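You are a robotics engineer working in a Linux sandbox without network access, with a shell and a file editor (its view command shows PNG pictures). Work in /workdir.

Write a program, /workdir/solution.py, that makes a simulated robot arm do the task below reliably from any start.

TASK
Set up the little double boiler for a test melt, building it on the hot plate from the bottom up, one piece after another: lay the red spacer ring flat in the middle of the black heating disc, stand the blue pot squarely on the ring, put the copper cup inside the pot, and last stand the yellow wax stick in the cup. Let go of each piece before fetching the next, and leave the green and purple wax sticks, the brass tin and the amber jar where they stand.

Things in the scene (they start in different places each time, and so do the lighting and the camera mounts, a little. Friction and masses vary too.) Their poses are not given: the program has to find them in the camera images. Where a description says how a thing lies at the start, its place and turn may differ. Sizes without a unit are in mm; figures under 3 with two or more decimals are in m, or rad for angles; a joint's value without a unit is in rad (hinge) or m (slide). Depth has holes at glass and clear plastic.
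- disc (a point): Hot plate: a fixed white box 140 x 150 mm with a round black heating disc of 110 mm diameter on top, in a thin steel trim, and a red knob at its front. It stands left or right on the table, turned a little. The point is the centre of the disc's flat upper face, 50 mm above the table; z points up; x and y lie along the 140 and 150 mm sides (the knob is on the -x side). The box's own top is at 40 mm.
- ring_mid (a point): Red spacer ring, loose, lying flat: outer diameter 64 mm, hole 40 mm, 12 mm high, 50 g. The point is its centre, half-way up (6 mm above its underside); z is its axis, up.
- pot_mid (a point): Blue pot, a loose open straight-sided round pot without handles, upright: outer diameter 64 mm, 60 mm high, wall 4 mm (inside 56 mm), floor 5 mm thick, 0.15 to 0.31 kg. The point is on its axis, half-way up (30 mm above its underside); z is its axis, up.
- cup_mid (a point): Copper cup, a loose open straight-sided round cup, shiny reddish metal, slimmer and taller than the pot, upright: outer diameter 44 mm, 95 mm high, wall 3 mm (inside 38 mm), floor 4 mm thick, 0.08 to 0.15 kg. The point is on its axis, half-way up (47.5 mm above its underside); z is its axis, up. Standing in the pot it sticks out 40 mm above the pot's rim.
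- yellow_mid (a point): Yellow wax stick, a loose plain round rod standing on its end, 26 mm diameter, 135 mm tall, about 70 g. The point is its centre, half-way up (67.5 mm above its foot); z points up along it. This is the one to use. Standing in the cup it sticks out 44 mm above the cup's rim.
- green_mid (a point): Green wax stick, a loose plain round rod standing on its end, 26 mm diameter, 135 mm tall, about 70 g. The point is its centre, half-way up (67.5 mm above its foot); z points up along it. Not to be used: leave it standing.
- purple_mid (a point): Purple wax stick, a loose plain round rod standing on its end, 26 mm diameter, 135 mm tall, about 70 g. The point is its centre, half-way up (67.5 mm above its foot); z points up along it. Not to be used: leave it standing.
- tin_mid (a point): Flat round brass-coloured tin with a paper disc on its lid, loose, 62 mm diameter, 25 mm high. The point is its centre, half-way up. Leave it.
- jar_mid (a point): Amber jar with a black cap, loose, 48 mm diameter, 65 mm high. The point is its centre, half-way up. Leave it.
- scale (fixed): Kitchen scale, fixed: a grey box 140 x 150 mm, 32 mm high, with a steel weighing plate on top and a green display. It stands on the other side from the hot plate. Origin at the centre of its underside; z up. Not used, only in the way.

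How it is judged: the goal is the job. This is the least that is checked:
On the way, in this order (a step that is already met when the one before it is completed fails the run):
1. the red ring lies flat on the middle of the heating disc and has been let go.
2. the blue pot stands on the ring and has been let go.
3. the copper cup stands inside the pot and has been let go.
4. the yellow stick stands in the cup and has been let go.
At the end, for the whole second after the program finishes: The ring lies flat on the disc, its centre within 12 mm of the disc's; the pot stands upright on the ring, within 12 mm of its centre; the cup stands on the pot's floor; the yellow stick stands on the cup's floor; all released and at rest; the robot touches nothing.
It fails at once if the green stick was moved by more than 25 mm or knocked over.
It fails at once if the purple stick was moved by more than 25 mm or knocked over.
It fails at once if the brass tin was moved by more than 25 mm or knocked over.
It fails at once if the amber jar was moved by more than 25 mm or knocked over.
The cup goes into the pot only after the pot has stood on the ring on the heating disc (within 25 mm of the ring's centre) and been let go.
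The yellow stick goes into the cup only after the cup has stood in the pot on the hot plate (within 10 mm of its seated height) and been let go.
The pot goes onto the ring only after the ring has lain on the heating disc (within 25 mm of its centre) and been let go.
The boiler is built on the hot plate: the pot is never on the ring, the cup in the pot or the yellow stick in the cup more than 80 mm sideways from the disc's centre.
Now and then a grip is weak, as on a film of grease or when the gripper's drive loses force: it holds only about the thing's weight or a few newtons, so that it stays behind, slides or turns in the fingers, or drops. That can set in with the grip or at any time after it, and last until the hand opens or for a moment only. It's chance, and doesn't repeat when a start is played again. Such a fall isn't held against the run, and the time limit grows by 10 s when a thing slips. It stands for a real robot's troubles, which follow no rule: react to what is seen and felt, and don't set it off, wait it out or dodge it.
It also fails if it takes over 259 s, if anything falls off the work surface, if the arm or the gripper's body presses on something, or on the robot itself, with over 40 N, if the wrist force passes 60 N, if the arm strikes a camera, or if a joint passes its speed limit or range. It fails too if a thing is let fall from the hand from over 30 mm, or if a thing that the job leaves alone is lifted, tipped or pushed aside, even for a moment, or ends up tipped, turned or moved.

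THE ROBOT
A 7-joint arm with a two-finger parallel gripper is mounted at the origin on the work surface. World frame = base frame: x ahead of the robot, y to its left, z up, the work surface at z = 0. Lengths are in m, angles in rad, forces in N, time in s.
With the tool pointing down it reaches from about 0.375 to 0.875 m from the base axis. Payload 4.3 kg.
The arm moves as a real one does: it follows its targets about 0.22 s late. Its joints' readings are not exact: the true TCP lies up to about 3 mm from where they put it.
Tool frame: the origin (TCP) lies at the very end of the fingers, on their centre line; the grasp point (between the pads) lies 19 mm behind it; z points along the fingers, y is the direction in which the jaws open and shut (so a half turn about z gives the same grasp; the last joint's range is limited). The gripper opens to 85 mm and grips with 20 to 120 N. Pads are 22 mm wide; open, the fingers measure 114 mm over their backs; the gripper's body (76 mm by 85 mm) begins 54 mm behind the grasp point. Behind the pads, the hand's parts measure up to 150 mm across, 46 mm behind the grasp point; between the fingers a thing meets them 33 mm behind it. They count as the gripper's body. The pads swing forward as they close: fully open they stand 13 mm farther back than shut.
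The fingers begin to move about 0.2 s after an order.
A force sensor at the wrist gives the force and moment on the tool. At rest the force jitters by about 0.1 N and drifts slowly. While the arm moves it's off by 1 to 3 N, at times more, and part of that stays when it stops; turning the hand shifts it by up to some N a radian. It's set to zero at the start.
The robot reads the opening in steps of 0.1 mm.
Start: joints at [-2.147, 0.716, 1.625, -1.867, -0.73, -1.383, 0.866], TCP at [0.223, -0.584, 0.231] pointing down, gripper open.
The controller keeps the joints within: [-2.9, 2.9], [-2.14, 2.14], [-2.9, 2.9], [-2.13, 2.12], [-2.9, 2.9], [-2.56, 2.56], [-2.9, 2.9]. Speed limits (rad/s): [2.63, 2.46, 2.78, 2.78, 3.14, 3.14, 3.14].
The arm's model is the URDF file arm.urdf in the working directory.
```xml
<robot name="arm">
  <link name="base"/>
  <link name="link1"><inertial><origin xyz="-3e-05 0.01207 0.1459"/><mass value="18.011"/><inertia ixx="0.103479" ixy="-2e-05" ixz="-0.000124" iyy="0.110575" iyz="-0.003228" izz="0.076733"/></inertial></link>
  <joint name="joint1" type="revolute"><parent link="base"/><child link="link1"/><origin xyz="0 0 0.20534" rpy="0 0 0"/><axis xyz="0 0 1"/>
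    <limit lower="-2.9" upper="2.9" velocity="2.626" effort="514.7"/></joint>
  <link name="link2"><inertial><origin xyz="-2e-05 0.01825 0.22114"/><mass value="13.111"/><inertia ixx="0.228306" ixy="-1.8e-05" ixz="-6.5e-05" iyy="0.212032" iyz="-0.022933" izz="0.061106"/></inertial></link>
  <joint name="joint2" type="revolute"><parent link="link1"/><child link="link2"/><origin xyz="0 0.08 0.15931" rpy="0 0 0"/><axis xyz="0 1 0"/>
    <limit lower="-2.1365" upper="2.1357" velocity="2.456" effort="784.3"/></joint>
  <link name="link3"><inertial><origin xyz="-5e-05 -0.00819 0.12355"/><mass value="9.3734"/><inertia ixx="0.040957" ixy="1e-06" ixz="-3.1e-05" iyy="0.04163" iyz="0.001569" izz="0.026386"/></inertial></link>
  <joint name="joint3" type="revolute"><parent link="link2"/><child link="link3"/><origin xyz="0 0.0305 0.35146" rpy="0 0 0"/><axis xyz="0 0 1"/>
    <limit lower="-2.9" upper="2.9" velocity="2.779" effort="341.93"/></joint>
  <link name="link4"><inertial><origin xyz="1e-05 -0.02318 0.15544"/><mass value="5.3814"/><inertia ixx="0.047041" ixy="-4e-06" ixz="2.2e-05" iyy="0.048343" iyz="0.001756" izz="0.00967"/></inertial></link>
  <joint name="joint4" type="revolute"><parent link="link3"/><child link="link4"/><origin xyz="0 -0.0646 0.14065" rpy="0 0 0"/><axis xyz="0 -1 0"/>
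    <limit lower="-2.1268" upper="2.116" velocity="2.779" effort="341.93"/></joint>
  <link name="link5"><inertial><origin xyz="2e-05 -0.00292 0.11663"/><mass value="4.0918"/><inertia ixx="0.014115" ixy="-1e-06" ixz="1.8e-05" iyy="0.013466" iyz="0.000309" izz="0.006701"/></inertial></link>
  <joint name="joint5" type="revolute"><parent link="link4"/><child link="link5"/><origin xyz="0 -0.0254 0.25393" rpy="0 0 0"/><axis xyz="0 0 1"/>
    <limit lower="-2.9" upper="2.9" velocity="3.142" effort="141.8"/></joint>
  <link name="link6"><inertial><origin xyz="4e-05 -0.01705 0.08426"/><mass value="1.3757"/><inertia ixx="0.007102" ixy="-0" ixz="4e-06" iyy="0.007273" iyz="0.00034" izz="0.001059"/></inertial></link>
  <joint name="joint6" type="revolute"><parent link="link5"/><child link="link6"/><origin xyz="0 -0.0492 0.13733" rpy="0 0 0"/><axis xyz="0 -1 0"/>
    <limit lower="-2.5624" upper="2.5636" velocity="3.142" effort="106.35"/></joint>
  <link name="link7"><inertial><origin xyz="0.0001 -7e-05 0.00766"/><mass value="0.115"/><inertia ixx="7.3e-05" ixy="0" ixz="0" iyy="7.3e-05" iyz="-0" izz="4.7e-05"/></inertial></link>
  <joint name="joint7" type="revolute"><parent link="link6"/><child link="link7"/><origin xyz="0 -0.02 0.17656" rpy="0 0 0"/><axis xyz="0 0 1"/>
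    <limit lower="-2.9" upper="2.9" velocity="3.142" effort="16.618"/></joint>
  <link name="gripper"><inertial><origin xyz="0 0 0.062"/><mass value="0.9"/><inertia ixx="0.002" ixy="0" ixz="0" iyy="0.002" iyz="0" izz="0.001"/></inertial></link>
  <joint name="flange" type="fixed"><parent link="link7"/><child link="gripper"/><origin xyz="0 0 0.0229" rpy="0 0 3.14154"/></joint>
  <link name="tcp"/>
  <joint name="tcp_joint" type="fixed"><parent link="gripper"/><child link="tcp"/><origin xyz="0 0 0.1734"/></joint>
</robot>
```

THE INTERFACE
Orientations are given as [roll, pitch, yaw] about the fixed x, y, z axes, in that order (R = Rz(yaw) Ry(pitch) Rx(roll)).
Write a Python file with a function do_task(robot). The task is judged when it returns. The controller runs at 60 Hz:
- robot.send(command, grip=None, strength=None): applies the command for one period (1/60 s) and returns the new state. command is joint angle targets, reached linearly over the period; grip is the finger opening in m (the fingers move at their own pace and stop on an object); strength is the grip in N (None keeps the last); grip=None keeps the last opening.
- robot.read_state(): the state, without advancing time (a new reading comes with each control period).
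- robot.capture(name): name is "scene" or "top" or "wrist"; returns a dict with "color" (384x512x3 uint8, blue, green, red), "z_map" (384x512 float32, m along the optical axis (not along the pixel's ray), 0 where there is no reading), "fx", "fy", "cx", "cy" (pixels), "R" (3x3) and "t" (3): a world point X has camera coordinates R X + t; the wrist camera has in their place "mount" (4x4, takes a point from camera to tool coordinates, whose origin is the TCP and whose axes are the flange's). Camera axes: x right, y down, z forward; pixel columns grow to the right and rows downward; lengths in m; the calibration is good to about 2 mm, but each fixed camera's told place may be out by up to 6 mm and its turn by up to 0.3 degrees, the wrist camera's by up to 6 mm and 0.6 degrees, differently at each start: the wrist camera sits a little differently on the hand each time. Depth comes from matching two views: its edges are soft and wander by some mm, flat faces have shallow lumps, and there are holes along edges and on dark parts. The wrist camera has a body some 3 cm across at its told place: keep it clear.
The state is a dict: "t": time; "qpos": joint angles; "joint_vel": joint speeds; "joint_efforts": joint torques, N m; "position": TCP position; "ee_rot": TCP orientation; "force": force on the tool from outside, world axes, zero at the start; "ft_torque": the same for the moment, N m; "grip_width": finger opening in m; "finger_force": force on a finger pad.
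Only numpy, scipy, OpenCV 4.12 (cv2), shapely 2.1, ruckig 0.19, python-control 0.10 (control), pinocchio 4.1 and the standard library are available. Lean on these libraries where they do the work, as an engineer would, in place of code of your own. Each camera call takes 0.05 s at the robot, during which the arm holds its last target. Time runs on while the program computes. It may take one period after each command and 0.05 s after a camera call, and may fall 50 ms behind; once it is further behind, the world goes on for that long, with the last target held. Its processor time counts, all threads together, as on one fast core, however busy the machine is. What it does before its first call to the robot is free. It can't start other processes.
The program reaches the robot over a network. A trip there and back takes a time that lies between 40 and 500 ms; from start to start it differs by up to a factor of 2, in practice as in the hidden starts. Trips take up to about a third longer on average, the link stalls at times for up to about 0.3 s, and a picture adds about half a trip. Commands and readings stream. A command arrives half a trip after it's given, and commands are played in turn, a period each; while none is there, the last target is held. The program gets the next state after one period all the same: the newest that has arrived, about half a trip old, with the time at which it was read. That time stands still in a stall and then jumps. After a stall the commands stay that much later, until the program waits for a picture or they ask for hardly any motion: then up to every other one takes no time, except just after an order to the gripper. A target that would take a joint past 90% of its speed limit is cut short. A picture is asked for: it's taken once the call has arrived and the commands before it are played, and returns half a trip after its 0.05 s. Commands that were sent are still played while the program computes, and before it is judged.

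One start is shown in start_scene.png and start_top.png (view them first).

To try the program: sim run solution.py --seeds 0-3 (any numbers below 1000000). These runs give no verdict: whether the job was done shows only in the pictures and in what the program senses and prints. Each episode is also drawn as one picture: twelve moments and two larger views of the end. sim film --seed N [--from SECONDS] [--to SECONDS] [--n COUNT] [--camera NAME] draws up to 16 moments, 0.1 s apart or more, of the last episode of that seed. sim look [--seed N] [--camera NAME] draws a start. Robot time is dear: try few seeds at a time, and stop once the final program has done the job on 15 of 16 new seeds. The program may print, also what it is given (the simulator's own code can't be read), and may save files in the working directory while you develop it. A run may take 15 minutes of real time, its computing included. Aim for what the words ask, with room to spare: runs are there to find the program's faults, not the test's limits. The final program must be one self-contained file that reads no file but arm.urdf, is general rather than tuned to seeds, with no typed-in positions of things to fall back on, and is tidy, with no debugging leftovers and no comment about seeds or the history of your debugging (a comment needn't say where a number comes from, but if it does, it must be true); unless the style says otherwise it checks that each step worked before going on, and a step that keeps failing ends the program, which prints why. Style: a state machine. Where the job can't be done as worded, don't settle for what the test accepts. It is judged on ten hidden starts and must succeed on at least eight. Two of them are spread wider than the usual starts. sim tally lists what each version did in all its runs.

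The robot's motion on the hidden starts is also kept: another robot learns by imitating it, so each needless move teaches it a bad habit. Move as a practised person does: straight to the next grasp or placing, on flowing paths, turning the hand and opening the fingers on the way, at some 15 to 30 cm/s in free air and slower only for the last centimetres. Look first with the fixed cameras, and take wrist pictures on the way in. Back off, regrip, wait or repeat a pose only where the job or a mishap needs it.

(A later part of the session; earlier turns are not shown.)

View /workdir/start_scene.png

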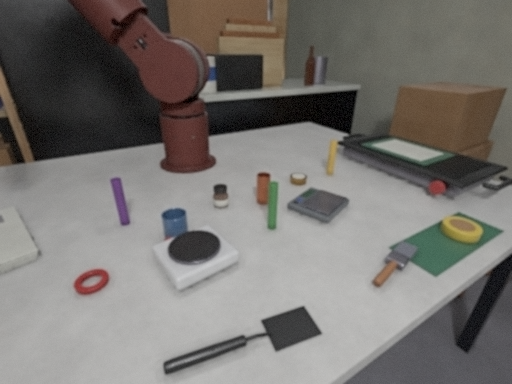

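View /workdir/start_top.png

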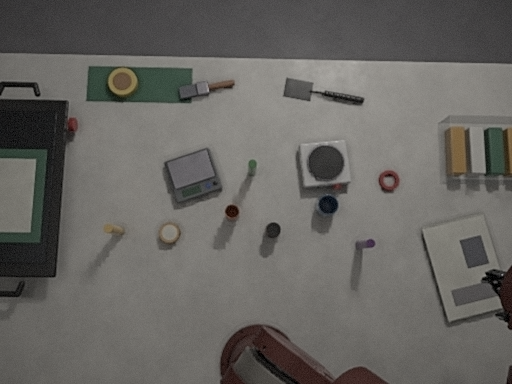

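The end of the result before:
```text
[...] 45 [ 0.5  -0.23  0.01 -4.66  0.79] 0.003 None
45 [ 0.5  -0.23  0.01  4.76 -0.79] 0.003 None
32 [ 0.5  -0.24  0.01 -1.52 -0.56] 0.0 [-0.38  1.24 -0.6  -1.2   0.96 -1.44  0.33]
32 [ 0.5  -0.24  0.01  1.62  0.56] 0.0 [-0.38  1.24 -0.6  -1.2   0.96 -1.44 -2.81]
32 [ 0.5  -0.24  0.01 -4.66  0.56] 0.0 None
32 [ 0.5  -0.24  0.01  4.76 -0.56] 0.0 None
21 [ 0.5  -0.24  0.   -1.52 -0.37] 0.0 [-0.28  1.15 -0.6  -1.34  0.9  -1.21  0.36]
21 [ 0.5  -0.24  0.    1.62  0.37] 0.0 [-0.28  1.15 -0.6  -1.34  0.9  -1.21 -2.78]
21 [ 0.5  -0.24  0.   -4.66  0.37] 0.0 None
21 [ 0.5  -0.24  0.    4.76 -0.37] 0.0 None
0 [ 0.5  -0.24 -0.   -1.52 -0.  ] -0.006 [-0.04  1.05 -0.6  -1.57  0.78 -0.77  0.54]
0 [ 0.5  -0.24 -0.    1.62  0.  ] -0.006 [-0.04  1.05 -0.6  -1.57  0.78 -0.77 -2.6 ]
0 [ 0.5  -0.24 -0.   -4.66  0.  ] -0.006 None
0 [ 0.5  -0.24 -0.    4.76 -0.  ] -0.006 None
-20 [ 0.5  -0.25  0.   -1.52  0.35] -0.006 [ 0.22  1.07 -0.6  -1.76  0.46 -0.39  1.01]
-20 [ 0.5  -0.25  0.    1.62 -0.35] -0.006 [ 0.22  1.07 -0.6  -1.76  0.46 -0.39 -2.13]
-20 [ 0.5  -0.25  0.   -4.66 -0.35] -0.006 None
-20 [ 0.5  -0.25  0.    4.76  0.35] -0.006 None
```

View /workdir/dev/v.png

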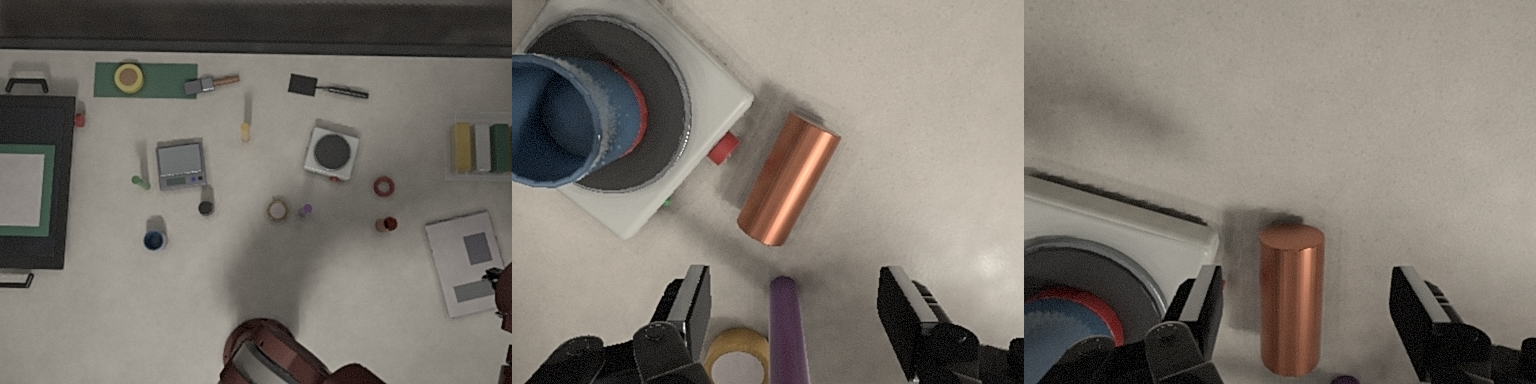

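```bash
cd /workdir; sed -n '1,/^class State/p' solution.py; awk 'length>110{print FNR": "length}' solution.py; python3 -m pyflakes solution.py 2>&1 | head
```

```text
"""Build the double boiler on the hot plate: ring, pot, cup, yellow stick.

The top camera finds the pieces and the obstacles. The wrist camera, calibrated
on the finger pads and the table, measures each piece on the way in, measures it
again in the hand together with its seat, and checks it once it is let go.
Boiler, at the end of the file, is the state machine that runs the job.

A hand pose is (x, y, z, yaw, tilt); tilt is a turn about the jaws' axis.
"""
import os
from collections import deque
from dataclasses import dataclass, replace
from enum import Enum, auto
from functools import cached_property

import cv2
import numpy as np
import pinocchio as pin
import ruckig
from scipy.interpolate import CubicSpline
from scipy.ndimage import uniform_filter1d
from scipy.optimize import least_squares
from scipy.spatial import ConvexHull
from scipy.spatial.transform import Rotation

PERIOD = 1 / 60
UP = np.array([0.0, 0.0, 1.0])

JOINT_RANGE = np.array([2.9, 2.14, 2.9, 2.12, 2.9, 2.56, 2.9]) - 0.03
JOINT_SPEED = 1.3           # rad/s, planned peak of any joint
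ELBOW_SWIVEL = -0.6         # joint 3; lets the hand reach the table close to the base
INNER_RADIUS = 0.38         # paths keep this far from the base axis
TRAVEL_SPEED, DESCENT_SPEED, TOUCH_SPEED = 0.27, 0.15, 0.035
TOUCH_LENGTH = 0.012        # the slow last stretch of a descent

CAMERA_PLACE = (0.077, -0.008, -0.143)      # the wrist camera's, in tool axes
FULL_OPENING = 0.085
PAD_SIDE = 0.0113           # the pad's face towards the wrist camera
GRIP_FORCE = 22.0           # light, as the closing pads also press the piece down
BLOCKED_FORCE = 9.0
RELEASE_GAP = 0.0012        # the arm is stiff, so a piece is let go just above its seat
UPRIGHT = np.radians(10)    # a piece that leans less is standing
MAX_SKEW = np.radians(15)   # a piece that sits more askew in the hand is regrasped

DISC_HEIGHT, DISC_RADIUS, BOX_HEIGHT = 0.050, 0.055, 0.040
MIN_POINTS = 60             # for a fit
MAX_TRIES = 9               # looks and attempts per piece


class GiveUp(Exception):
    """The job cannot go on; the message says why."""


def norm(v):
    return np.linalg.norm(v, axis=-1)


def transform(frame, points):
    return points @ frame[:3, :3].T + frame[:3, 3]


def disk(radius):
    """A round kernel, radius in pixels."""
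    size = 2 * int(round(radius)) + 1
    return cv2.getStructuringElement(cv2.MORPH_ELLIPSE, (size, size))


def thin(points, count):
    return points[::max(1, len(points) // count)]


# ---------------------------------------------------------------- the pieces

@dataclass(frozen=True)
class Kind:
    name: str
    radius: float
    height: float
    bore: float         # inside radius, 0 if solid
    floor: float        # thickness of the floor, 0 if there is none
    hues: tuple         # degrees
    grasp_depth: float  # from the top down to the TCP
    play: float         # how far from the middle of its seat it may end up

    @property
    def opening(self):
        return min(FULL_OPENING, 2 * self.radius + 0.022)

    @property
    def squeeze(self):
        """Just under the diameter: fingers that lose the piece stay almost as wide as it."""
        return 2 * self.radius - 0.004


RING = Kind("ring", 0.032, 0.012, 0.020, 0.0, (-25, 8), 0.0145, 0.007)
POT = Kind("pot", 0.032, 0.060, 0.028, 0.005, (190, 240), 0.040, 0.007)
CUP = Kind("cup", 0.022, 0.095, 0.019, 0.004, (6, 28), 0.034, 0.009)
STICK = Kind("stick", 0.013, 0.135, 0.0, 0.0, (30, 62), 0.036, 0.009)
ORDER = (RING, POT, CUP, STICK)


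@dataclass(frozen=True)
class Piece:
    """A piece in some frame: the centre of its underside and its axis."""
    kind: Kind
    foot: np.ndarray
    axis: np.ndarray

    @property
    def top(self):
        return self.foot + self.kind.height * self.axis

    @property
    def middle(self):
        return (self.foot + self.top) / 2

    @property
    def lean(self):
        return np.arccos(np.clip(self.axis[2], -1, 1))

    @property
    def lowest(self):
        return self.outline()[:, 2].min()

    def moved(self, frame):
        return Piece(self.kind, transform(frame, self.foot), frame[:3, :3] @ self.axis)

    def cross_axes(self):
        first = np.cross(self.axis, np.eye(3)[np.argmin(abs(self.axis))])
        first /= norm(first)
        return np.array([first, np.cross(self.axis, first)])

    def outline(self, rings=2):
        """Points on the outer wall, in rings from the foot to the top."""
        angle = np.linspace(0, 2 * np.pi, 16, endpoint=False)
        ring = self.kind.radius * np.c_[np.cos(angle), np.sin(angle)] @ self.cross_axes()
        return np.vstack([centre + ring for centre in np.linspace(self.foot, self.top, rings)])

    def surface_distance(self, points, eye):
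        """Distance of each point from those surfaces that face the eye."""
        kind = self.kind
        along = (points - self.foot) @ self.axis
        outward = points - self.foot - np.outer(along, self.axis)
        radial = norm(outward)
        wall = np.full(len(points), kind.radius)
        if kind.bore:
            wall[np.einsum("ij,ij->i", outward, eye - points) < 0] = kind.bore
        faces = [(kind.height, kind.bore, kind.radius), (kind.floor, 0, kind.bore if kind.floor else 0)]
        if (eye - self.foot) @ self.axis < 0:
            faces = [(0, 0 if kind.floor else kind.bore, kind.radius)]
        distances = [np.hypot(radial - wall, along - np.clip(along, 0, kind.height))]
        distances += [np.hypot(along - level, radial - np.clip(radial, inner, outer))
                      for level, inner, outer in faces]
        return np.min(distances, axis=0)


def standing(kind, x, y, z=0.0):
    return Piece(kind, np.array([x, y, z]), UP)


def stand_in(kind, place, ground):
    """For a piece somewhere about a place: tall enough that the hand looks at it from high up."""
    return standing(kind, place[0], place[1], max(0.0, ground, 0.11 - kind.height))


def centred(kind, middle, axis):
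    return Piece(kind, middle - kind.height / 2 * axis, axis)


# ---------------------------------------------------------------- seeing

class View:
    """One picture: a world point and a white-balanced colour for every pixel."""

    def __init__(self, shot, frame, white=None):
        self.shot = shot
        self.valid = shot["z_map"] > 0
        rows, cols = np.indices(self.valid.shape)
        self.rays = np.dstack([(cols - shot["cx"]) / shot["fx"], (rows - shot["cy"]) / shot["fy"],
                               np.ones(rows.shape)])
        self.local = self.rays * shot["z_map"][..., None]
        self.set_frame(frame)
        colour = cv2.GaussianBlur(shot["color"].astype(np.float32), (0, 0), 0.9)
        table = self.table_mask()
        self.white = np.median(colour[table][::10], axis=0) if table.sum() > 5000 else white
        hsv = cv2.cvtColor(colour / self.white, cv2.COLOR_BGR2HSV)
        self.hue, self.saturation, self.value = cv2.split(hsv)

    def set_frame(self, frame):
        self.frame, self.eye = frame, frame[:3, 3]
        self.points = transform(frame, self.local)

    def table_mask(self):
        x, y, z = np.moveaxis(self.points, -1, 0)
        return self.valid & (abs(z) < 0.015) & (x > 0.05) & (x < 0.9) & (abs(y) < 0.7)

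    def table_plane(self):
        """The table's slopes along x and y, and its height below the camera."""
        points = thin(self.points[self.table_mask()], 1500)
        basis = np.c_[points[:, :2] - self.eye[:2], np.ones(len(points))]
        return least_squares(lambda plane: basis @ plane - points[:, 2],
                             [0, 0, np.median(points[:, 2])], loss="cauchy", f_scale=0.002).x

    def coloured(self, kind, level=None):
        """The pixels of the kind's hue above a saturation; by default one that suits the picture."""
        low, high = kind.hues
        match = ((self.hue - low) % 360 < high - low) & (self.saturation > 0.07) & (self.value > 0.06)
        if level is None:
            level = min(0.2, 0.4 * np.percentile(self.saturation[match], 90)) if match.any() else 0
        return match & (self.saturation > level)

    @cached_property
    def arm_mask(self):
        """The pixels on and around the arm, in a top view."""
        high = (self.valid & (self.points[..., 2] > 0.23)).astype(np.uint8)
        return cv2.dilate(cv2.morphologyEx(high, cv2.MORPH_OPEN, disk(1)), disk(5)) > 0

    @cached_property
    def workspace_mask(self):
        reach = norm(self.points[..., :2])
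        return self.valid & ~self.arm_mask & (self.points[..., 0] > 0.1) & (reach > 0.27) & (reach < 0.9)

    def silhouette(self, piece, margin):
        """The pixels that a piece covers, grown by a margin in pixels."""
        local = transform(np.linalg.inv(self.frame), piece.outline())
        shot = self.shot
        pixels = local[:, :2] / local[:, 2:] * [shot["fx"], shot["fy"]] + [shot["cx"], shot["cy"]]
        mask = np.zeros(self.valid.shape, np.uint8)
        cv2.fillConvexPoly(mask, cv2.convexHull(np.round(pixels).astype(np.int32)), 1)
        return cv2.dilate(mask, disk(margin)) > 0


def top_view(shot, shift=(0.0, 0.0)):
    """A top picture, levelled so that the table lies at z = 0 and shifted sideways."""
    frame = np.eye(4)
    frame[:3, :3], frame[:3, 3] = shot["R"].T, -shot["R"].T @ shot["t"]
    view = View(shot, frame)
    frame[2, 3] -= np.median(view.points[view.table_mask()][:, 2])
    frame[:2, 3] += shift
    view.set_frame(frame)
    return view


def patches(view, mask):
    """Each patch of a mask that lies in the workspace of a top view, with its points."""
    mask = cv2.morphologyEx((mask & ~view.arm_mask).astype(np.uint8), cv2.MORPH_CLOSE, disk(1))
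    count, labels, stats, _ = cv2.connectedComponentsWithStats(mask)
    for label in range(1, count):
        area = stats[label, cv2.CC_STAT_AREA]
        if 25 < area < 1500:
            patch = labels == label
            points = view.points[patch & view.workspace_mask]
            if len(points) > 0.3 * area:
                yield patch, points


def spot_standing(view, kind):
    """The piece that stands on the table and best matches the kind, or None."""
    best, best_overlap = None, 0.15
    candidates = [patch for saturation in (0.3, 0.2, 0.14, 0.1, 0.07)
                  for patch in patches(view, view.coloured(kind, saturation))]
    for patch, points in candidates:
        level = np.percentile(points[:, 2], 95)
        if abs(level - 0.85 * kind.height) > 0.012 + 0.5 * kind.height:
            continue
        if kind.bore:
            # Depth is poor on a thin rim, so go by the direction to the patch.
            ray = view.frame[:3, :3] @ view.rays[patch].mean(axis=0)
            places = [view.eye + ray * (share * kind.height - view.eye[2]) / ray[2]
                      for share in (0.55, 0.85)]
        else:
            places = [np.median(points[points[:, 2] > level - 0.025], axis=0)]
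        for x, y, _ in places:
            expected = view.silhouette(standing(kind, x, y), 0)
            overlap = np.count_nonzero(expected & patch) / np.count_nonzero(expected | patch)
            if overlap > best_overlap:
                best, best_overlap = standing(kind, x, y), overlap
    return best


def spot_lost(view, kind, first_view, first_place):
    """A rough stand-in for a lost piece, from the largest new patch of its colour, or None."""
    others = first_view.coloured(kind, 0.1) & ~first_view.silhouette(first_place, 4) & ~first_view.arm_mask
    others = cv2.dilate(others.astype(np.uint8), disk(2)) > 0
    found = [points for _, points in patches(view, view.coloured(kind, 0.12) & ~others)]
    if not found:
        return None
    points = max(found, key=len)
    return stand_in(kind, np.median(points, axis=0), np.percentile(points[:, 2], 95) - kind.height)


def spot_disc(view):
    """The centre of the dark round plateau on the white box, or None."""
    pixels_per_metre = view.shot["fx"] / (view.eye[2] - DISC_HEIGHT)
    radius = norm(np.moveaxis(np.mgrid[-26:27, -26:27], 0, -1)) / pixels_per_metre
    inside, around = radius < DISC_RADIUS, (radius > 0.059) & (radius < 0.068)

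    def mean(image, region):
        return cv2.filter2D(image.astype(np.float32), -1, region.astype(np.float32) / region.sum())

    def misfit(level):
        return np.where(view.valid, np.minimum(abs(view.points[..., 2] - level), 0.04), 0.01)

    height_error = mean(misfit(DISC_HEIGHT), inside) + mean(misfit(BOX_HEIGHT), around)
    score = mean(view.value, around) - mean(view.value, inside) - 60 * height_error
    score[~view.workspace_mask] = -np.inf
    best = np.unravel_index(np.argmax(score), score.shape)
    if height_error[best] > 0.02:
        return None
    return np.r_[view.points[best][:2], DISC_HEIGHT]


def measure_disc(view, guess):
    """The disc's centre from the step at its edge in a wrist view, or None."""
    points = view.points[view.valid]
    points = points[(norm(points[:, :2] - guess[:2]) < 0.08) & (abs(points[:, 2] - guess[2]) < 0.015)]
    face = points[norm(points[:, :2] - guess[:2]) < 0.045]
    if len(face) < 200:
        return None
    level = np.median(face[:, 2])
    edge = thin(points[abs(points[:, 2] - (level - 0.005)) < 0.0015], 500)[:, :2]
    if len(edge) < 60:
        return None
    circle = np.r_[guess[:2], DISC_RADIUS]
    for scale in (0.005, 0.001):
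        fit = least_squares(lambda c: np.r_[norm(edge - c[:2]) - c[2], 3 * (c[2] - DISC_RADIUS)],
                            circle, loss="cauchy", f_scale=scale)
        circle = fit.x
    if np.mean(abs(fit.fun) < 0.0025) < 0.5 or abs(circle[2] - DISC_RADIUS) > 0.006:
        return None
    return np.r_[circle[:2], level]


def measure_ground(view, spot):
    """The spot, at the height of the surface that is seen around it."""
    points = view.points[view.valid]
    points = points[(norm(points[:, :2] - spot[:2]) < 0.12) & (abs(points[:, 2] - spot[2]) < 0.008)]
    return np.r_[spot[:2], np.median(points[:, 2]) if len(points) > 500 else spot[2] + 0.002]


def piece_points(view, guess, reach):
    """Points of the piece's colour within some reach of where it is expected."""
    mask = cv2.erode(view.coloured(guess.kind).astype(np.uint8), disk(2)) > 0
    points = thin(view.points[mask & view.valid], 6000)
    return thin(points[guess.surface_distance(points, view.eye) < reach], 500)


def fit_piece(points, eye, start, stiffness):
    """Fit a piece's pose to points. Returns it and the share of points that lie on it.

    The stiffness ties the axis to that of the start.
    """
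    across = start.cross_axes()

    def pose(x):
        axis = start.axis + 20 * x[3:] @ across
        return centred(start.kind, start.middle + x[:3], axis / norm(axis))

    def residuals(x):
        pull = np.repeat(stiffness * x[3:] / 10, 100)
        return 1000 * np.r_[pose(x).surface_distance(points, eye), pull]

    x = np.zeros(5)
    for scale in (5.0, 1.0):
        x = least_squares(residuals, x, loss="cauchy", f_scale=scale, x_scale=0.005,
< truncated lines 366-423 >
... continue
        piece = best_fit(points, view.eye, [piece, centred(kind, piece.middle, -piece.axis)], 0.0, 1.0)
        if piece is None or piece.lowest < -0.008:
            continue
        # Something small of the same colour fits too, but leaves most of the outline empty.
        if view.coloured(kind)[view.silhouette(piece, 0)].mean() < 0.48:
            continue
        if not kind.floor and piece.axis[2] < 0:
            piece = centred(kind, piece.middle, -piece.axis)
        best, best_count = piece, len(cloud)
    return best


def measure_held(view, hand, held):
    """The piece in the hand, in tool axes, or None. It may have slid or turned."""
    points = piece_points(view, held.moved(hand), 0.04)
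    if len(points) < MIN_POINTS:
        return None
    pivot, starts = np.array([0, 0, -0.012]), []
    for turn in np.radians([0, 30, -30, 65, -65]):
        rotation = pin.rpy.rpyToMatrix(0, turn, 0)
        for slide in (0, 0.01, 0.02, 0.03):
            foot = pivot + rotation @ (held.foot - slide * held.axis - pivot)
            starts.append(Piece(held.kind, foot, rotation @ held.axis).moved(hand))
    piece = best_fit(points, view.eye, starts, 0.3)
    return piece and piece.moved(np.linalg.inv(hand))


def calibrate_wrist(view, hand, width):
    """The wrist camera's mount, corrected on the table's plane and the finger pads."""
    slope_x, slope_y, level = view.table_plane()
    frame = view.frame.copy()
    frame[:3, :3] = Rotation.from_rotvec([-slope_y, slope_x, 0]).as_matrix() @ frame[:3, :3]
    frame[2, 3] -= level
    mount = np.linalg.inv(hand) @ frame

    points = transform(mount, view.local[view.valid])
    pads = thin(points[(abs(points[:, 2] + pad_setback(width) + 0.017) < 0.009)
                       & (abs(points[:, 0]) < 0.022)
                       & (abs(abs(points[:, 1]) - width / 2) < 0.016)], 800)

    def distances(shift):
        x, y = pads[:, 0] + shift[0], abs(pads[:, 1] + shift[1]) - width / 2
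        return np.minimum(np.hypot(y, x - np.clip(x, -PAD_SIDE, PAD_SIDE)),
                          np.hypot(x - PAD_SIDE, y - np.clip(y, 0, 0.007)))

    if len(pads) < 100:
        raise GiveUp("the wrist camera does not see the finger pads")
    grid = np.mgrid[-0.009:0.0091:0.0015, -0.009:0.0091:0.0015].reshape(2, -1).T
    start = min(grid, key=lambda shift: np.minimum(distances(shift), 0.002).sum())
    mount[:2, 3] += least_squares(distances, start, loss="cauchy", f_scale=0.0005, x_scale=0.001).x
    return mount


# ---------------------------------------------------------------- keeping clear

def hand_frame(pose):
    frame = np.eye(4)
    frame[:3, :3] = pin.rpy.rpyToMatrix(np.pi, -pose[4], pose[3])
    frame[:3, 3] = pose[:3]
    return frame


def lifted(height):
    return np.array([0, 0, height, 0, 0])


def pad_setback(width):
    """How far the fingertips stand behind the TCP: they swing on 57 mm links."""
    shut = -0.103
    return 0.057 * (np.cos(shut) - np.cos(np.arcsin(np.sin(shut) + width / 2 / 0.057)))


def fingertip_drop(width, tilt):
    """How far the lowest corner of a pad lies below the TCP."""
    return PAD_SIDE * np.sin(abs(tilt)) - pad_setback(width) * np.cos(tilt)


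def grasp_pose(piece, yaw, tilt=0.0):
    """The hand pose that takes the piece near its top, clear of the palm and the ground."""
    kind = piece.kind
    pose = np.array([0, 0, 0, yaw, tilt])
    forward = hand_frame(pose)[:3, 2]
    skew = np.arccos(np.clip(-forward @ piece.axis, -1, 1))
    inset = 0.2 * kind.height
    aim = piece.top - inset * piece.axis
    room = kind.grasp_depth if skew < MAX_SKEW else 0.046
    to_palm = room - inset * np.cos(skew) - kind.radius * np.sin(skew) * (skew >= MAX_SKEW)
    to_ground = aim[2] - piece.lowest - 0.003 - fingertip_drop(2 * kind.radius, tilt)
    pose[:3] = aim + min(to_palm, to_ground / np.cos(tilt)) * forward
    return pose


def upright_tilt(held):
    """The tilt of the hand that holds the piece upright."""
    return np.arctan2(held.axis[0], -held.axis[2])


def place_pose(held, seat, rim, yaw):
    """The hand pose that stands the held piece on a seat, with the fingers above its rim."""
    # A flat piece settles by itself, and leaves no room under a hand that is tilted far.
    limit = np.radians(70 if held.kind.height > held.kind.radius else 30)
    pose = np.array([0, 0, 0, yaw, np.clip(upright_tilt(held), -limit, limit)])
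    turned = held.moved(hand_frame(pose))
    pose[:2] = seat[:2] - turned.foot[:2]
    pose[2] = max(seat[2] + RELEASE_GAP - turned.lowest,
                  rim + 0.0025 + fingertip_drop(2 * held.kind.radius, pose[4]))
    return pose


def hand_points(width):
    """Points on the outline of the fingers, hand, wrist and camera, in tool axes."""
    def level(back, half_x, half_y, x=0.0, y=0.0):
        xs = np.linspace(-half_x, half_x, int(half_x / 0.009) + 2)
        ys = np.linspace(-half_y, half_y, int(half_y / 0.009) + 2)
        return [(x + a, y + b, -back) for a in xs for b in ys]

    tip, backs = pad_setback(width), width / 2 + 0.015
    knuckles = 0.075 - 0.13 * (FULL_OPENING - width)
    points = level(tip, 0.012, backs) + level(tip + 0.02, 0.012, backs)
    points += level(tip + 0.036, 0.02, (backs + knuckles) / 2) + level(0.06, 0.02, knuckles)
    points += level(0.073, 0.038, 0.043) + level(0.1, 0.02, knuckles) + level(0.12, 0.04, 0.043)
    points += level(-CAMERA_PLACE[2] - 0.02, 0.022, 0.022, *CAMERA_PLACE[:2])
    points += level(0.17, 0.05, 0.05) + level(0.25, 0.065, 0.065) + level(0.36, 0.12, 0.12)
    return np.array(points)


class Terrain:
    """A height map of the table top."""
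    CELL, ORIGIN, SHAPE = 0.003, np.array([-0.1, -0.9]), (400, 600)

    def __init__(self, heights):
        self.heights = heights
        self.grown = {}

    @classmethod
    def seen(cls, view, pieces):
        """Everything in the top view but the given pieces and the arm."""
        keep = view.valid & (view.points[..., 2] > 0.016) & (view.points[..., 2] < 0.17)
        keep &= (norm(view.points[..., :2]) > 0.2) & ~view.arm_mask
        for piece in pieces:
            keep &= ~view.silhouette(piece, 4)
        keep = cv2.morphologyEx(keep.astype(np.uint8), cv2.MORPH_OPEN, np.ones((2, 2), np.uint8)) > 0
        points = view.points[keep & view.valid]
        heights = np.zeros(cls.SHAPE, np.float32)
        np.maximum.at(heights, cls.cells(points), points[:, 2])
        return cls(cv2.dilate(heights, disk(1)))

    @classmethod
    def cells(cls, points):
        index = np.round((points[..., :2] - cls.ORIGIN) / cls.CELL).astype(int)
        return tuple(np.moveaxis(np.clip(index, 0, np.subtract(cls.SHAPE, 1)), -1, 0))

    def plus(self, pieces):
        heights = self.heights.copy()
        for piece in pieces:
            outline, layer = piece.outline(), np.zeros_like(heights)
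            corners = np.column_stack(self.cells(outline)[::-1]).astype(np.int32)
            cv2.fillConvexPoly(layer, cv2.convexHull(corners), float(outline[:, 2].max()))
            heights = np.maximum(heights, layer)
        return Terrain(heights)

    def under(self, points, margin):
        """The greatest height within a sideways margin of each point."""
        if margin not in self.grown:
            self.grown[margin] = cv2.dilate(self.heights, disk(margin / self.CELL))
        return self.grown[margin][self.cells(points)]

    def safe_height(self, pose, body):
        """The lowest z at which the body passes well clear at the pose's place and turn."""
        points = transform(hand_frame(pose), body)
        return pose[2] + np.max(self.under(points, 0.024) + 0.028 - points[:, 2])

    def clearance(self, pose, body, ground):
        """The sideways gap, up to 30 mm, to whatever rises above the ground level."""
        points = transform(hand_frame(pose), body)
        gap = -0.006
        for margin in (0.0, 0.003, 0.006, 0.012, 0.018, 0.024, 0.03):
            if np.any(self.under(points, margin) > np.maximum(points[:, 2] - 0.006, ground + 0.015)):
                break
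            gap = margin
        return gap


def resample(poses, step=0.004):
    """The polyline through the poses at even steps; a radian counts as 12 cm."""
    poses = np.asarray(poses)
    length = np.r_[0, np.cumsum(norm(np.diff(poses, axis=0) * [1, 1, 1, 0.12, 0.2]) + 1e-9)]
    at = np.linspace(0, length[-1], max(int(length[-1] / step), 4))
    return np.column_stack([np.interp(at, length, column) for column in poses.T])


def round_corners(poses, window):
    """Smooth a polyline, keeping its ends and their directions."""
    poses = resample(poses)
    half = min(int(window / 0.008), len(poses) - 1)
    padded = np.pad(poses, ((half, half), (0, 0)), mode="reflect", reflect_type="odd")
    return uniform_filter1d(padded, 2 * half + 1, axis=0)[half:len(padded) - half]


def arc_path(start, goal, terrain, body, rise=0.0):
    """The shortest rounded path over the terrain that first rises straight by `rise`."""
    share = np.linspace(0, 1, 41)
    line = start + np.outer(share, goal - start)
    reach = norm(line[:, :2])
    shortfall = max(0.0, min(INNER_RADIUS, reach[0], reach[-1]) - reach.min())
    if shortfall or abs(np.diff(np.arctan2(line[[0, -1], 1], line[[0, -1], 0]))[0]) > 1.2:
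        line[:, :2] *= (np.linspace(reach[0], reach[-1], len(line)) / reach)[:, None]
    floor = np.maximum(line[:, 2], [terrain.safe_height(pose, body) for pose in line])
    floor[0] = max(floor[0], start[2] + rise)
    corners = np.r_[np.c_[share, floor], [[0, -1], [1, -1]]]
    hull = np.sort([i for i in ConvexHull(corners).vertices if i < len(share)])
    line[:, 2] = np.interp(share, share[hull], floor[hull])
    return round_corners(np.vstack([start, line, goal]), 0.08)


def descent_path(start, goal, straight):
    """A path that lines up on the way down and ends with a vertical stretch."""
    gate = goal + lifted(straight)
    share = np.linspace(0, 1, 30)
    poses = start + np.outer(share ** 2 * (3 - 2 * share), gate - start)
    poses[:, 2] = np.linspace(start[2], gate[2], len(share))
    return resample(np.vstack([poses, goal]), 0.002)


# ---------------------------------------------------------------- moving

class Arm:
    """Kinematics and smooth streaming of joint targets."""

    def __init__(self, robot):
        self.model = pin.buildModelFromUrdf(os.path.join(os.path.dirname(__file__), "arm.urdf"))
        self.data = self.model.createData()
        self.tcp = self.model.getFrameId("tcp")
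        self.robot = robot
        self.state = robot.read_state()
        self.finger_forces = deque([0.0], maxlen=6)     # the newest readings
        self.q = np.array(self.state["qpos"])
        self.pose = np.r_[self.state["position"], self.state["ee_rot"][2], 0.0]

    def frame(self, q=None):
        """The tool frame at q, or at the newest reading."""
        pin.framesForwardKinematics(self.model, self.data, self.state["qpos"] if q is None else q)
        return self.data.oMf[self.tcp].homogeneous

    def solve(self, poses, q=None):
        """Joint angles along a path, or None if the arm cannot follow it."""
        q = (self.q if q is None else q).copy()
        free, joints = [0, 1, 3, 4, 5, 6], []
        swivels = ELBOW_SWIVEL + (q[2] - ELBOW_SWIVEL) * np.linspace(1, 0, len(poses)) ** 1.7
        for pose, swivel in zip(poses, swivels):
            goal, q[2] = hand_frame(pose), swivel
            for _ in range(12):
                now = self.frame(q)
                error = np.r_[goal[:3, 3] - now[:3, 3], pin.log3(goal[:3, :3] @ now[:3, :3].T)]
                if error @ error < 1e-11:
                    break
                jacobian = pin.computeFrameJacobian(self.model, self.data, q, self.tcp,
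                                                    pin.LOCAL_WORLD_ALIGNED)[:, free]
                q[free] += jacobian.T @ np.linalg.solve(jacobian @ jacobian.T + 1e-6 * np.eye(6), error)
            if error @ error > 1e-7 or np.any(abs(q) > JOINT_RANGE):
                return None
            if joints and np.any(abs(q - joints[-1]) > 0.3):
                return None
            joints.append(q.copy())
        return np.array(joints)

    def send(self, q, grip=None):
        self.q = q
        self.state = self.robot.send(q, grip, GRIP_FORCE)
        self.finger_forces.append(self.state["finger_force"])

    def hold(self, seconds, grip=None, until=None):
        """Stand still for a time, or until a condition is met. Returns whether it was."""
        for _ in range(round(seconds / PERIOD)):
            self.send(self.q, grip)
            if until and until():
                return True
        return False

    def arrived(self):
        return norm(self.state["position"] - self.pose[:3]) < 0.0035

    def follow(self, poses, speed, touch=False, grip=None, grip_after=0.0, abort=None):
        """Run a path. Returns False if `abort` turned true and the arm braked on the way.

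        With `touch` the last stretch is slow. The grip is ordered `grip_after` metres along.
        """
        joints = self.solve(poses)
        if joints is None:
            raise GiveUp(f"the arm cannot reach {np.round(poses[-1], 3)}")
        steps = np.maximum(norm(np.diff(poses[:, :3], axis=0)),
                           abs(np.diff(joints, axis=0)).max(axis=1) * speed / JOINT_SPEED)
        along = np.r_[0, np.cumsum(steps + 1e-9)]
        joints_at, pose_at = CubicSpline(along, joints), CubicSpline(along, poses)
        legs = [(along[-1], speed, 0.0)]
        if touch and along[-1] > 2 * TOUCH_LENGTH:
            legs = [(along[-1] - TOUCH_LENGTH, speed, TOUCH_SPEED), (along[-1], TOUCH_SPEED, 0.0)]
        elif touch:
            legs = [(along[-1], TOUCH_SPEED, 0.0)]

        timer, order, step = ruckig.Ruckig(1, PERIOD), ruckig.InputParameter(1), ruckig.OutputParameter(1)
        order.max_acceleration, order.max_jerk = [0.7], [4.0]
        for end, top_speed, end_speed in legs:
            order.target_position, order.target_velocity = [end], [end_speed]
            order.max_velocity = [top_speed]
            result, braking = ruckig.Result.Working, False
            while result == ruckig.Result.Working:
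                result = timer.update(order, step)
                step.pass_to_input(order)
                done = min(step.new_position[0], along[-1])
                self.pose = pose_at(done)
                self.send(joints_at(done), grip if done >= grip_after else None)
                if abort and not braking and abort():
                    braking = True
                    order.control_interface = ruckig.ControlInterface.Velocity
                    order.target_velocity, order.max_jerk = [0.0], [10.0]
            if braking:
                return False
        return True

    def capture(self, camera):
        shot = self.robot.capture(camera)
        self.state = self.robot.read_state()
        return shot


# ---------------------------------------------------------------- the job

class State(Enum):
```

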